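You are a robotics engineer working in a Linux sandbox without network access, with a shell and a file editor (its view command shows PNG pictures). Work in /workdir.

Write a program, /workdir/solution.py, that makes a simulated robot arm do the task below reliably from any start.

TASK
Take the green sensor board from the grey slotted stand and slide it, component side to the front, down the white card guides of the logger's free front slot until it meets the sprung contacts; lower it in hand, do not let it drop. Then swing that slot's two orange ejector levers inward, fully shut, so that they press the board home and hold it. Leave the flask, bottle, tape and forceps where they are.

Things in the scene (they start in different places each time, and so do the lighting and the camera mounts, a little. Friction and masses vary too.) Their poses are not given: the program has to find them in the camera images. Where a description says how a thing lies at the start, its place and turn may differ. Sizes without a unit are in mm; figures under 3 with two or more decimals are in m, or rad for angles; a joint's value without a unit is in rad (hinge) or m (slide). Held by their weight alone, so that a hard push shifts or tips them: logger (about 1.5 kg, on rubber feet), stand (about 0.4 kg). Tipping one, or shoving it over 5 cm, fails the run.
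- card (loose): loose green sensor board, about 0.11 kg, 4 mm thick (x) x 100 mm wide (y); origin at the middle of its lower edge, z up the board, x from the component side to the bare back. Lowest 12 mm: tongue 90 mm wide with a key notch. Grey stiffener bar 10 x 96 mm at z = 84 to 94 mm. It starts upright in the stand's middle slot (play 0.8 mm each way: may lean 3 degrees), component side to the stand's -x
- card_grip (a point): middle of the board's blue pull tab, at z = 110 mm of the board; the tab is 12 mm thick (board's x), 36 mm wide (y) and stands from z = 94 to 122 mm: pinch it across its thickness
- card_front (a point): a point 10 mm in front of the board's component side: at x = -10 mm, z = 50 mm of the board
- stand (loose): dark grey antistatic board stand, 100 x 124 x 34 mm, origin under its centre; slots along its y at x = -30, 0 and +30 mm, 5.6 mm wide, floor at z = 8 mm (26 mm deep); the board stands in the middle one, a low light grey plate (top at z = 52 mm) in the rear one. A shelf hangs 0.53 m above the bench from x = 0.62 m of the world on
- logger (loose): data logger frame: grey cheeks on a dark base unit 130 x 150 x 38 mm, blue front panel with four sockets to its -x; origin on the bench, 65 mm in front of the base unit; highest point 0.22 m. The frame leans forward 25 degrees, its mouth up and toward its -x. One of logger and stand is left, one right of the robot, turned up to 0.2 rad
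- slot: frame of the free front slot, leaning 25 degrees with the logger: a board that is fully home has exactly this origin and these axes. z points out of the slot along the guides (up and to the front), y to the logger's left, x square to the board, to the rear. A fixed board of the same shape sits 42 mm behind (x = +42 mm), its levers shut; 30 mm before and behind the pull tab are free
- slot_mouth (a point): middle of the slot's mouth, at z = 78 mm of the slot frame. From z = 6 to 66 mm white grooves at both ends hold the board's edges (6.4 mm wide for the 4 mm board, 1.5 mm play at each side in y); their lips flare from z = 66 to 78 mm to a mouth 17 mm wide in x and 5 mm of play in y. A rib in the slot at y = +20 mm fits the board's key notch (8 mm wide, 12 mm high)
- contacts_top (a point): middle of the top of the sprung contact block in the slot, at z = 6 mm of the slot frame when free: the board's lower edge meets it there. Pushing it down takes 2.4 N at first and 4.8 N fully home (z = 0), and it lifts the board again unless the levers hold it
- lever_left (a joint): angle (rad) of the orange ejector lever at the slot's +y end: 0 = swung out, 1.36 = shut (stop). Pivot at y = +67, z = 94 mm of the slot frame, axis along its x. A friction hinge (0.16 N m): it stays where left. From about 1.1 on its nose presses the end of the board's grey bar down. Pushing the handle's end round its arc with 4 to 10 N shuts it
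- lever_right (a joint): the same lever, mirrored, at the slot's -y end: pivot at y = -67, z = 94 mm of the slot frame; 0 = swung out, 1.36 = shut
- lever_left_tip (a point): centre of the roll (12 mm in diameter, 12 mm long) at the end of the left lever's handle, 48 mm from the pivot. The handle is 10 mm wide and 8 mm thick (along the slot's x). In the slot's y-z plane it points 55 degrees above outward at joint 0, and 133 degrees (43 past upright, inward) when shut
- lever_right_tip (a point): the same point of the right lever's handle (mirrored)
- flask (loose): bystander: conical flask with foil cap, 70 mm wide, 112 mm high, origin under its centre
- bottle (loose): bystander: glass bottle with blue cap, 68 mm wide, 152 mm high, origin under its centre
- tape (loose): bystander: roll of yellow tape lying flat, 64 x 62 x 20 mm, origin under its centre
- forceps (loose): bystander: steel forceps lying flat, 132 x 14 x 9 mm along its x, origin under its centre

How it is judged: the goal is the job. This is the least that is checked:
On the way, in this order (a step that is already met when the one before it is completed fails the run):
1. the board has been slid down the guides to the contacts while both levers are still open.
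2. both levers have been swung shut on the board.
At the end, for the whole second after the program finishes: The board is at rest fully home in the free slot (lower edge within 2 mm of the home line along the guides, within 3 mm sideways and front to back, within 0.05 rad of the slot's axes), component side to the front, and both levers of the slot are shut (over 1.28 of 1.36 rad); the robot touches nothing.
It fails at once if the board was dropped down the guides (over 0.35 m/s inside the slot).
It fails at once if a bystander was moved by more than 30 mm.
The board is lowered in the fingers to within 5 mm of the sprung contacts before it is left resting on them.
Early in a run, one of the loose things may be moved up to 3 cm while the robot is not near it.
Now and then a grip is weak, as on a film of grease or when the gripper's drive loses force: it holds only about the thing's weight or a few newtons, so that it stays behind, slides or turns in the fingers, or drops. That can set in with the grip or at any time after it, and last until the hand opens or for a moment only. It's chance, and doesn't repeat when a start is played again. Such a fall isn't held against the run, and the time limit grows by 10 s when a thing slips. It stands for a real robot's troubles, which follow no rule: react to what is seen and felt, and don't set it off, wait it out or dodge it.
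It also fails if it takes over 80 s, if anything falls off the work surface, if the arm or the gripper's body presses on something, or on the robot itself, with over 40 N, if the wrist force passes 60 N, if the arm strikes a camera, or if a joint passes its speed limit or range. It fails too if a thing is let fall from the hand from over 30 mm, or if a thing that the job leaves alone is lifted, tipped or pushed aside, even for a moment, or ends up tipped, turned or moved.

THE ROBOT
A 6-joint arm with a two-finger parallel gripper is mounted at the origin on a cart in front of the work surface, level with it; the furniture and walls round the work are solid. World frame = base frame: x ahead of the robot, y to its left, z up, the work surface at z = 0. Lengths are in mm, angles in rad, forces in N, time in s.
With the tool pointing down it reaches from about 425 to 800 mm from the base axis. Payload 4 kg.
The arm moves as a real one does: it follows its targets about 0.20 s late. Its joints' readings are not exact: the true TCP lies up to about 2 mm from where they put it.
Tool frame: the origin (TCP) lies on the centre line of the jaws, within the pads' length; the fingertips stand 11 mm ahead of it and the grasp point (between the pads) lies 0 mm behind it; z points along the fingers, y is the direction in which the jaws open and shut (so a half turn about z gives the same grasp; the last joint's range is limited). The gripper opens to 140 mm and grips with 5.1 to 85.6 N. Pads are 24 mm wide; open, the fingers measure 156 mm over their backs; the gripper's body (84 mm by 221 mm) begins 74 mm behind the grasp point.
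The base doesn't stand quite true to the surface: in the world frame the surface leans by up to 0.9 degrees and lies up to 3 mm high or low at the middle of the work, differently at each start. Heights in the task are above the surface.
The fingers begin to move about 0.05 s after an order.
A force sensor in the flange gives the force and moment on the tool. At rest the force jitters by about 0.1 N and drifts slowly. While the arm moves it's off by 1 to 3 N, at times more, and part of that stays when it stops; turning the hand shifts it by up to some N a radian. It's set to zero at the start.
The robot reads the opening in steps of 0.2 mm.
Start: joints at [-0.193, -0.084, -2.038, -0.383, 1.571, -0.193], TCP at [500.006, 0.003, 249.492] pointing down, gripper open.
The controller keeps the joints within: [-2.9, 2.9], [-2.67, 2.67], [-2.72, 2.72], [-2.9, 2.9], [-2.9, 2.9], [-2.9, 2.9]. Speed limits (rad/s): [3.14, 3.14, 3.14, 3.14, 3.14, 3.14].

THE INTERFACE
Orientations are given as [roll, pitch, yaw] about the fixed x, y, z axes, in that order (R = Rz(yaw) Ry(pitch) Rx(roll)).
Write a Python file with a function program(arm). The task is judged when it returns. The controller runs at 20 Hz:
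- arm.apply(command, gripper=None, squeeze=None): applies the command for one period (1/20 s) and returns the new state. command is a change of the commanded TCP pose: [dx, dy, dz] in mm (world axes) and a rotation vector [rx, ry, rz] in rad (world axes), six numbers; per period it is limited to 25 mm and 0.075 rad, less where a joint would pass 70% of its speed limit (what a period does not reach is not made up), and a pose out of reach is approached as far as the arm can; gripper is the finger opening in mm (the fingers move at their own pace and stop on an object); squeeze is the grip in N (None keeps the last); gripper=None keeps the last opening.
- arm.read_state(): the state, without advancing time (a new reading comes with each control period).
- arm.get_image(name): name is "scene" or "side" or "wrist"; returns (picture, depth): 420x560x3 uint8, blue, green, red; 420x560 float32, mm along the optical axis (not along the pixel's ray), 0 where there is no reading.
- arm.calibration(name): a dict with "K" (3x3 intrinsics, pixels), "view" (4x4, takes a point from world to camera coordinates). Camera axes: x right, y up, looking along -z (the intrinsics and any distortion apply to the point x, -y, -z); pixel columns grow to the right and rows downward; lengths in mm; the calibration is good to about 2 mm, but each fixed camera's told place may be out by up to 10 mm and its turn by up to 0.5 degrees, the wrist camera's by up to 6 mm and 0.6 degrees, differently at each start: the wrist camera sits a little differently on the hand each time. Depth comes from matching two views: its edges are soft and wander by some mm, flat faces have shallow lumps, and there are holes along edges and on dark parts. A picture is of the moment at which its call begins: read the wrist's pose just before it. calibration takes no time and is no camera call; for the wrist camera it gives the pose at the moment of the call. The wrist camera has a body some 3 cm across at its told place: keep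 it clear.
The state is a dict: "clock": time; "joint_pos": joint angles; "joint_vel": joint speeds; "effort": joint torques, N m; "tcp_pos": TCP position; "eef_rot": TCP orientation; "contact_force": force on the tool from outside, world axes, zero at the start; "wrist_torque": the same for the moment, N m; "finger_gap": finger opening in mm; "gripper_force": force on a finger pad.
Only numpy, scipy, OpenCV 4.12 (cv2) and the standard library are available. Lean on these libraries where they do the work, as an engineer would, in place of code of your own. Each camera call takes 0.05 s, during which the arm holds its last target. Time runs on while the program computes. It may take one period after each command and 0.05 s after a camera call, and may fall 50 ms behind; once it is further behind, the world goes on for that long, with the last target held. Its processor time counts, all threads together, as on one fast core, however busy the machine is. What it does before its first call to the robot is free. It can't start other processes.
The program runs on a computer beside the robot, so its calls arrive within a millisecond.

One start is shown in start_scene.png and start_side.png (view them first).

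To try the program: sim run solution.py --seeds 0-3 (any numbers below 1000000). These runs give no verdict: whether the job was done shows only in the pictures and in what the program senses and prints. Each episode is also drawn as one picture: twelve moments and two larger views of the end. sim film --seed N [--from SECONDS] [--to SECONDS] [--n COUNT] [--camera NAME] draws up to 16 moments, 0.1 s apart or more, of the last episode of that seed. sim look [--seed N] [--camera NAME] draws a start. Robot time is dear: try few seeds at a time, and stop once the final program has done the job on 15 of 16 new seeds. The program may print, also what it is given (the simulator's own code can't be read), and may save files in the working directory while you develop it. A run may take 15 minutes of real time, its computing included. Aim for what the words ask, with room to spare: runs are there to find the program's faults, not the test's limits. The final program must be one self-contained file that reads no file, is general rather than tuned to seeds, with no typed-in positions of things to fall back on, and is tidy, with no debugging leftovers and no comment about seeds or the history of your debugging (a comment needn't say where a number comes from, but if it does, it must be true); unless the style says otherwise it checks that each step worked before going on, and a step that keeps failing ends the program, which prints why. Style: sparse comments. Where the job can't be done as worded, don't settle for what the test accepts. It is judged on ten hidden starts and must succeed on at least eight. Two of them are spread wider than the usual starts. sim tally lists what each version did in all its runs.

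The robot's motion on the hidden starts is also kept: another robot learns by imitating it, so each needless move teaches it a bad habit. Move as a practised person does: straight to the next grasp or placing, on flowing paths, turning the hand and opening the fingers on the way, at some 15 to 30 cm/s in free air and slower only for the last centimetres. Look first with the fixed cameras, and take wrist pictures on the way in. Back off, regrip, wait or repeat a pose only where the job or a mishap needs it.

View /workdir/start_scene.png

View /workdir/start_side.png

```bash
cd /workdir; ls -la; sim --help; sim run --help; sim look --help; sim film --help; nproc; python3 -V
```

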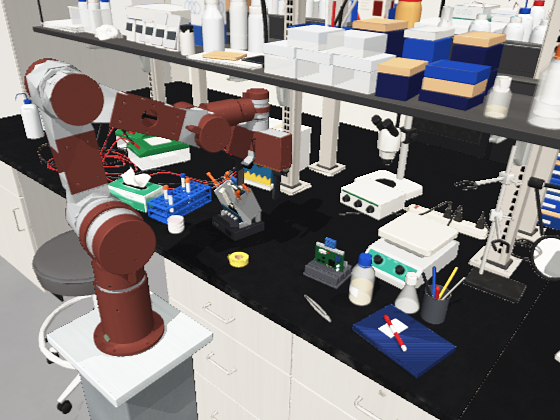

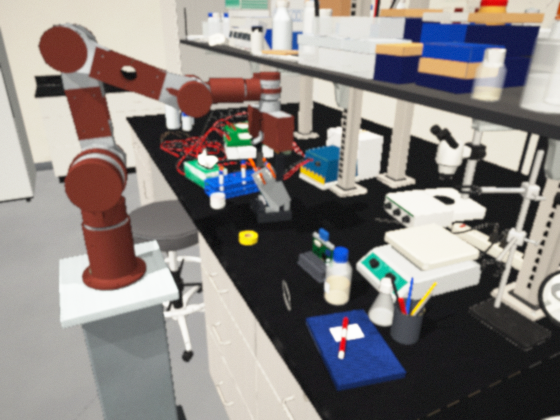

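```text
total 720
drwxr-xr-x  3 agent agent   4096 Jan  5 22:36 .
drwxr-xr-x 23 root  root    4096 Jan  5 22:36 ..
drwxr-xr-x  2 agent agent   4096 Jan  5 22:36 pics
-rw-r--r--  1 agent agent 345794 Jan  1  1970 start_scene.png
-rw-r--r--  1 agent agent 374772 Jan  1  1970 start_side.png
usage: sim [-h] {run,look,film,tally} ...

positional arguments:
  {run,look,film,tally}

options:
  -h, --help            show this help message and exit
usage: sim run [-h] [--seeds SEEDS] [--film] program

positional arguments:
  program

options:
  -h, --help     show this help message and exit
  --seeds SEEDS
  --film
usage: sim look [-h] [--seed SEED] [--camera CAMERA]

options:
  -h, --help       show this help message and exit
  --seed SEED
  --camera CAMERA
usage: sim film [-h] [--seed SEED] [--from START] [--to STOP] [--n N]
                [--camera CAMERA]

options:
  -h, --help       show this help message and exit
  --seed SEED
  --from START
  --to STOP
  --n N
  --camera CAMERA
4
Python 3.13.15
```

```bash
cd /workdir; mkdir -p d; cat > probe.py <<'E'
import numpy as np, pickle, time, os
def program(arm):
    out={}
    s=arm.read_state(); print(s)
    for n in ("scene","side","wrist"):
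        c=arm.calibration(n); im,d=arm.get_image(n); out[n]=(im,d,c)
        print(n,c)
    out['s']=s
    k=len(os.listdir('d'))
    pickle.dump(out,open('d/start_%d.pkl'%int(abs(out['scene'][2]['view'][0][3])*1000),'wb'))
E
time sim run probe.py --seeds 0-5; ls d pics; python3 -c "import matplotlib, mujoco"
```

```text
seed 0: ran (1.45 s)
  peaks (forces smoothed over 0.04 s; joint_speed as a share of its limit): {'wrist_N': 0.09, 'joint_speed': 0.0}
  printed:
    {'clock': 0.0, 'joint_pos': array([-0.19240319, -0.08378761, -2.04721   , -0.37862424,  1.57087017,
           -0.19253304]), 'joint_vel': array([-9.46798023e-04, -9.70126078e-05, -6.13640901e-04, -3.30890847e-04,
           -1.35208536e-03, -1.16271341e-04]), 'effort': array([-1.90480616e-01, -2.59886197e+01,  2.57632590e+01, -6.10008728e+00,
           -2.37257554e-02,  9.97213606e-03]), 'tcp_pos': array([495.48132756,   0.95087684, 243.6385273 ]), 'eef_rot': array([-3.13884081e+00,  1.37289595e-02,  1.48227809e-04]), 'contact_force': array([0., 0., 0.]), 'wrist_torque': array([-3.90393563e-05, -5.49296216e-04,  3.32274994e-04]), 'gripper_force': 0.0, 'finger_gap': 140.392}
    scene {'K': array([[487.23848926,   0.        , 274.8048459 ],
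           [  0.        , 487.23848926, 222.69787479],
           [  0.        ,   0.        ,   1.        ]]), 'view': array([[ 6.40356119e-01, -7.67105740e-01, -3.86370849e-02,
            -3.59020317e+02],
           [ 3.95459910e-01,  2.86158654e-01,  8.72768402e-01,
            -2.89192148e+02],
           [-6.58449315e-01, -5.74162005e-01,  4.86603013e-01,
            -1.28090683e+03],
           [ 0.00000000e+00,  0.00000000e+00,  0.00000000e+00,
             1.00000000e+00]])}
    side {'K': array([[421.73533327,   0.        , 275.27624175],
           [  0.        , 421.73533327, 212.02468546],
           [  0.        ,   0.        ,   1.        ]]), 'view': array([[ 8.90947832e-01, -4.53188553e-01, -2.88460627e-02,
            -4.58901706e+02],
           [ 2.15048753e-01,  3.65121734e-01,  9.05781515e-01,
            -2.03438221e+02],
           [-3.99957490e-01, -8.13207387e-01,  4.22762051e-01,
            -1.23308203e+03],
           [ 0.00000000e+00,  0.00000000e+00,  0.00000000e+00,
             1.00000000e+00]])}
    wrist {'K': array([[395.67813761,   0.        , 284.60864115],
           [  0.        , 395.67813761, 209.54331386],
           [  0.        ,   0.        ,   1.        ]]), 'view': array([[ 1.08494070e-03, -9.99994197e-01, -3.22949815e-03,
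            -8.87316664e+00],
           [ 9.70205098e-01,  1.83506248e-03, -2.42278148e-01,
            -4.48987058e+02],
           [ 2.42282669e-01, -2.87041814e-03,  9.70201458e-01,
            -5.38316120e+02],
           [ 0.00000000e+00,  0.00000000e+00,  0.00000000e+00,
             1.00000000e+00]])}
seed 1: ran (1.45 s)
  peaks (forces smoothed over 0.04 s; joint_speed as a share of its limit): {'wrist_N': 0.08, 'joint_speed': 0.0}
  printed:
    {'clock': 0.0, 'joint_pos': array([-0.19243287, -0.08377366, -2.04726801, -0.37856983,  1.57082059,
           -0.19249301]), 'joint_vel': array([-0.00161512,  0.00031524, -0.00075798, -0.00035997, -0.00012388,
            0.0005911 ]), 'effort': array([-6.89253147e-02, -2.56921126e+01,  2.58765297e+01, -6.11556275e+00,
            2.32248023e-02,  2.35067801e-02]), 'tcp_pos': array([495.44350149,   0.93094598, 243.58984882]), 'eef_rot': array([-3.13886585e+00,  1.38625944e-02,  7.88702860e-05]), 'contact_force': array([0., 0., 0.]), 'wrist_torque': array([0.00636666, 0.00424419, 0.00239903]), 'gripper_force': 0.0, 'finger_gap': 140.392}
    scene {'K': array([[487.23848926,   0.        , 274.8048459 ],
           [  0.        , 487.23848926, 222.69787479],
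           [  0.        ,   0.        ,   1.        ]]), 'view': array([[ 6.49900577e-01, -7.59923991e-01, -1.20319834e-02,
            -3.67959850e+02],
           [ 3.83784549e-01,  3.14472660e-01,  8.68225988e-01,
            -2.98049896e+02],
           [-6.56002028e-01, -5.68878260e-01,  4.96023049e-01,
            -1.25635754e+03],
           [ 0.00000000e+00,  0.00000000e+00,  0.00000000e+00,
             1.00000000e+00]])}
    side {'K': array([[421.73533327,   0.        , 275.27624175],
           [  0.        , 421.73533327, 212.02468546],
           [  0.        ,   0.        ,   1.        ]]), 'view': array([[ 8.95977491e-01, -4.43576900e-01, -2.15376024e-02,
            -4.70939161e+02],
           [ 2.24139354e-01,  4.09805214e-01,  8.84206558e-01,
            -1.80449762e+02],
           [-3.83387382e-01, -7.97056598e-01,  4.66599287e-01,
            -1.24270041e+03],
           [ 0.00000000e+00,  0.00000000e+00,  0.00000000e+00,
             1.00000000e+00]])}
    wrist {'K': array([[395.67813761,   0.        , 284.60864115],
           [  0.        , 395.67813761, 209.54331386],
           [  0.        ,   0.        ,   1.        ]]), 'view': array([[ 1.04221247e-03, -9.99994345e-01, -3.19761559e-03,
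            -8.89409907e+00],
           [ 9.70177386e-01,  1.78620938e-03, -2.42389457e-01,
            -4.48921986e+02],
           [ 2.42393798e-01, -2.84963302e-03,  9.70173761e-01,
            -5.38321364e+02],
           [ 0.00000000e+00,  0.00000000e+00,  0.00000000e+00,
             1.00000000e+00]])}
seed 2: ran (1.45 s)
  peaks (forces smoothed over 0.04 s; joint_speed as a share of its limit): {'wrist_N': 0.1, 'joint_speed': 0.0}
  printed:
    {'clock': 0.0, 'joint_pos': array([-0.19235794, -0.08377294, -2.04721235, -0.37862916,  1.57086988,
           -0.19248003]), 'joint_vel': array([-0.00160299, -0.00038215,  0.00056793, -0.00068558, -0.00033773,
           -0.00071156]), 'effort': array([-2.13102144e-01, -2.61223286e+01,  2.57376648e+01, -6.09606882e+00,
           -2.61939826e-02, -1.81064041e-02]), 'tcp_pos': array([495.48079586,   0.97331587, 243.6312906 ]), 'eef_rot': array([-3.13883951e+00,  1.37410388e-02,  1.40486929e-04]), 'contact_force': array([0., 0., 0.]), 'wrist_torque': array([-9.77353852e-05,  9.24935946e-04,  6.97488141e-04]), 'gripper_force': 0.0, 'finger_gap': 140.392}
    scene {'K': array([[487.23848926,   0.        , 274.8048459 ],
           [  0.        , 487.23848926, 222.69787479],
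           [  0.        ,   0.        ,   1.        ]]), 'view': array([[ 6.52286597e-01, -7.57949493e-01, -5.89593321e-03,
            -3.66415960e+02],
           [ 3.70825991e-01,  3.12327132e-01,  8.74608396e-01,
            -2.73118840e+02],
           [-6.61067530e-01, -5.72681700e-01,  4.84794174e-01,
            -1.28261061e+03],
           [ 0.00000000e+00,  0.00000000e+00,  0.00000000e+00,
             1.00000000e+00]])}
    side {'K': array([[421.73533327,   0.        , 275.27624175],
           [  0.        , 421.73533327, 212.02468546],
           [  0.        ,   0.        ,   1.        ]]), 'view': array([[ 8.98260684e-01, -4.39089658e-01, -1.81112040e-02,
            -4.69213866e+02],
           [ 1.96393119e-01,  3.64217882e-01,  9.10370846e-01,
            -2.24219448e+02],
           [-3.93137999e-01, -8.21307255e-01,  4.13396791e-01,
            -1.23178741e+03],
           [ 0.00000000e+00,  0.00000000e+00,  0.00000000e+00,
             1.00000000e+00]])}
    wrist {'K': array([[395.67813761,   0.        , 284.60864115],
           [  0.        , 395.67813761, 209.54331386],
           [  0.        ,   0.        ,   1.        ]]), 'view': array([[ 1.09378753e-03, -9.99994156e-01, -3.23907654e-03,
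            -8.88139273e+00],
           [ 9.70208619e-01,  1.84592441e-03, -2.42263965e-01,
            -4.49000154e+02],
           [ 2.42268529e-01, -2.87759467e-03,  9.70204968e-01,
            -5.38314269e+02],
           [ 0.00000000e+00,  0.00000000e+00,  0.00000000e+00,
             1.00000000e+00]])}
seed 3: ran (1.45 s)
  peaks (forces smoothed over 0.04 s; joint_speed as a share of its limit): {'wrist_N': 0.1, 'joint_speed': 0.0}
  printed:
    {'clock': 0.0, 'joint_pos': array([-0.19246372, -0.07902106, -2.03798746, -0.37864054,  1.57089573,
           -0.19250086]), 'joint_vel': array([-7.75225424e-04,  3.87008809e-04,  5.23918666e-05,  1.45284912e-04,
           -3.15721388e-05, -5.61943711e-04]), 'effort': array([ 2.55700175e-02, -2.43688644e+01,  2.75134677e+01, -6.04785863e+00,
           -7.74286300e-03, -3.63112144e-03]), 'tcp_pos': array([4.98581261e+02, 3.23286258e-01, 2.46052135e+02]), 'eef_rot': array([-3.13967190e+00,  9.33449274e-03,  4.56310797e-05]), 'contact_force': array([0., 0., 0.]), 'wrist_torque': array([-0.00501211,  0.00078504,  0.00382086]), 'gripper_force': 0.0, 'finger_gap': 140.392}
    scene {'K': array([[487.23848926,   0.        , 274.8048459 ],
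           [  0.        , 487.23848926, 222.69787479],
           [  0.        ,   0.        ,   1.        ]]), 'view': array([[ 6.70932407e-01, -7.40837029e-01,  3.17836752e-02,
            -3.60269278e+02],
           [ 3.35796991e-01,  3.41768840e-01,  8.77743950e-01,
            -2.68932368e+02],
           [-6.61127889e-01, -5.78233998e-01,  4.78074635e-01,
            -1.26958809e+03],
           [ 0.00000000e+00,  0.00000000e+00,  0.00000000e+00,
             1.00000000e+00]])}
    side {'K': array([[421.73533327,   0.        , 275.27624175],
           [  0.        , 421.73533327, 212.02468546],
           [  0.        ,   0.        ,   1.        ]]), 'view': array([[ 8.99293033e-01, -4.35400446e-01,  4.12127590e-02,
            -4.75346877e+02],
           [ 1.55521569e-01,  4.06442141e-01,  9.00343172e-01,
            -1.62260064e+02],
           [-4.08760421e-01, -8.03262869e-01,  4.33224747e-01,
            -1.23414719e+03],
           [ 0.00000000e+00,  0.00000000e+00,  0.00000000e+00,
             1.00000000e+00]])}
    wrist {'K': array([[395.67813761,   0.        , 284.60864115],
           [  0.        , 395.67813761, 209.54331386],
           [  0.        ,   0.        ,   1.        ]]), 'view': array([[ 9.90819586e-04, -9.99996788e-01, -2.33271497e-03,
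            -9.71331149e+00],
           [ 9.71284844e-01,  1.51736032e-03, -2.37914795e-01,
            -4.53038890e+02],
           [ 2.37917570e-01, -2.03000006e-03,  9.71283228e-01,
            -5.39559855e+02],
           [ 0.00000000e+00,  0.00000000e+00,  0.00000000e+00,
             1.00000000e+00]])}
seed 4: ran (1.45 s)
  peaks (forces smoothed over 0.04 s; joint_speed as a share of its limit): {'wrist_N': 0.07, 'joint_speed': 0.0}
  printed:
    {'clock': 0.0, 'joint_pos': array([-0.19246187, -0.08377263, -2.03797982, -0.37854149,  1.57081669,
           -0.19250196]), 'joint_vel': array([-9.51193193e-04, -3.47609915e-05,  5.45255727e-04, -1.00018599e-03,
           -1.76279072e-03,  9.25098594e-05]), 'effort': array([-2.40742200e-04, -2.58460301e+01,  2.77719596e+01, -6.16500923e+00,
           -2.27613552e-02, -1.35808887e-02]), 'tcp_pos': array([4.98809298e+02, 2.59685568e-01, 2.48359335e+02]), 'eef_rot': array([-3.14064108e+00,  4.77552698e-03,  4.23149001e-05]), 'contact_force': array([0., 0., 0.]), 'wrist_torque': array([ 0.00088911, -0.00166293,  0.0077817 ]), 'gripper_force': 0.0, 'finger_gap': 140.392}
    scene {'K': array([[487.23848926,   0.        , 274.8048459 ],
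           [  0.        , 487.23848926, 222.69787479],
           [  0.        ,   0.        ,   1.        ]]), 'view': array([[ 6.49677197e-01, -7.60209579e-01, -9.67484571e-04,
            -3.66136294e+02],
           [ 3.94057730e-01,  3.35673944e-01,  8.55594243e-01,
            -2.84198107e+02],
           [-6.50106180e-01, -5.56241314e-01,  5.17646168e-01,
            -1.27724873e+03],
           [ 0.00000000e+00,  0.00000000e+00,  0.00000000e+00,
             1.00000000e+00]])}
    side {'K': array([[421.73533327,   0.        , 275.27624175],
           [  0.        , 421.73533327, 212.02468546],
           [  0.        ,   0.        ,   1.        ]]), 'view': array([[ 8.95654290e-01, -4.44640238e-01,  9.92228025e-03,
            -4.82253772e+02],
           [ 1.89594386e-01,  4.01897539e-01,  8.95841692e-01,
            -1.99783002e+02],
           [-4.02315003e-01, -8.00483246e-01,  4.44262548e-01,
            -1.23686383e+03],
           [ 0.00000000e+00,  0.00000000e+00,  0.00000000e+00,
             1.00000000e+00]])}
    wrist {'K': array([[395.67813761,   0.        , 284.60864115],
           [  0.        , 395.67813761, 209.54331386],
           [  0.        ,   0.        ,   1.        ]]), 'view': array([[ 1.02601551e-03, -9.99998514e-01, -1.38561518e-03,
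            -1.00070045e+01],
           [ 9.72365347e-01,  1.32115055e-03, -2.33460674e-01,
            -4.54355489e+02],
           [ 2.33462157e-01, -1.10778991e-03,  9.72365257e-01,
            -5.39907081e+02],
           [ 0.00000000e+00,  0.00000000e+00,  0.00000000e+00,
             1.00000000e+00]])}
seed 5: ran (1.45 s)
  peaks (forces smoothed over 0.04 s; joint_speed as a share of its limit): {'wrist_N': 0.07, 'joint_speed': 0.0}
  printed:
    {'clock': 0.0, 'joint_pos': array([-0.19233929, -0.08378885, -2.03798349, -0.37852794,  1.5709015 ,
           -0.19252084]), 'joint_vel': array([-6.06833599e-04,  6.66998671e-04,  6.29104820e-05, -1.20731536e-03,
           -1.15711297e-04, -4.82236265e-06]), 'effort': array([-3.06055157e-01, -2.60677651e+01,  2.76924503e+01, -6.14513524e+00,
           -5.82702310e-02,  1.15933658e-02]), 'tcp_pos': array([4.98809495e+02, 3.42338045e-01, 2.48362318e+02]), 'eef_rot': array([-3.14055755e+00,  4.76027482e-03,  1.83755909e-04]), 'contact_force': array([0., 0., 0.]), 'wrist_torque': array([-0.00748904, -0.00263398, -0.00063892]), 'gripper_force': 0.0, 'finger_gap': 140.392}
    scene {'K': array([[487.23848926,   0.        , 274.8048459 ],
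           [  0.        , 487.23848926, 222.69787479],
           [  0.        ,   0.        ,   1.        ]]), 'view': array([[ 6.40951041e-01, -7.67272666e-01, -2.17811748e-02,
            -3.59020916e+02],
           [ 3.74468871e-01,  2.87795060e-01,  8.81446010e-01,
            -3.09898155e+02],
           [-6.70040916e-01, -5.73120109e-01,  4.71782272e-01,
            -1.24841226e+03],
           [ 0.00000000e+00,  0.00000000e+00,  0.00000000e+00,
             1.00000000e+00]])}
    side {'K': array([[421.73533327,   0.        , 275.27624175],
           [  0.        , 421.73533327, 212.02468546],
           [  0.        ,   0.        ,   1.        ]]), 'view': array([[ 9.07383766e-01, -4.19552734e-01, -2.51038535e-02,
            -4.50412792e+02],
           [ 1.96556004e-01,  3.70788870e-01,  9.07679101e-01,
            -2.03782864e+02],
           [-3.71511019e-01, -8.28547595e-01,  4.18913410e-01,
            -1.24589044e+03],
           [ 0.00000000e+00,  0.00000000e+00,  0.00000000e+00,
             1.00000000e+00]])}
    wrist {'K': array([[395.67813761,   0.        , 284.60864115],
           [  0.        , 395.67813761, 209.54331386],
           [  0.        ,   0.        ,   1.        ]]), 'view': array([[ 1.13963527e-03, -9.99998267e-01, -1.47232473e-03,
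            -9.96682784e+00],
           [ 9.72357652e-01,  1.45191156e-03, -2.33491945e-01,
            -4.54344419e+02],
           [ 2.33493678e-01, -1.16553056e-03,  9.72357621e-01,
            -5.39909439e+02],
           [ 0.00000000e+00,  0.00000000e+00,  0.00000000e+00,
             1.00000000e+00]])}
6 run
d:
start_359020.pkl
start_360269.pkl
start_366136.pkl
start_366415.pkl
start_367959.pkl

pics:

real	0m7.902s
user	0m0.016s
sys	0m0.004s
Traceback (most recent call last):
  File "<string>", line 1, in <module>
    import matplotlib, mujoco
ModuleNotFoundError: No module named 'matplotlib'
```

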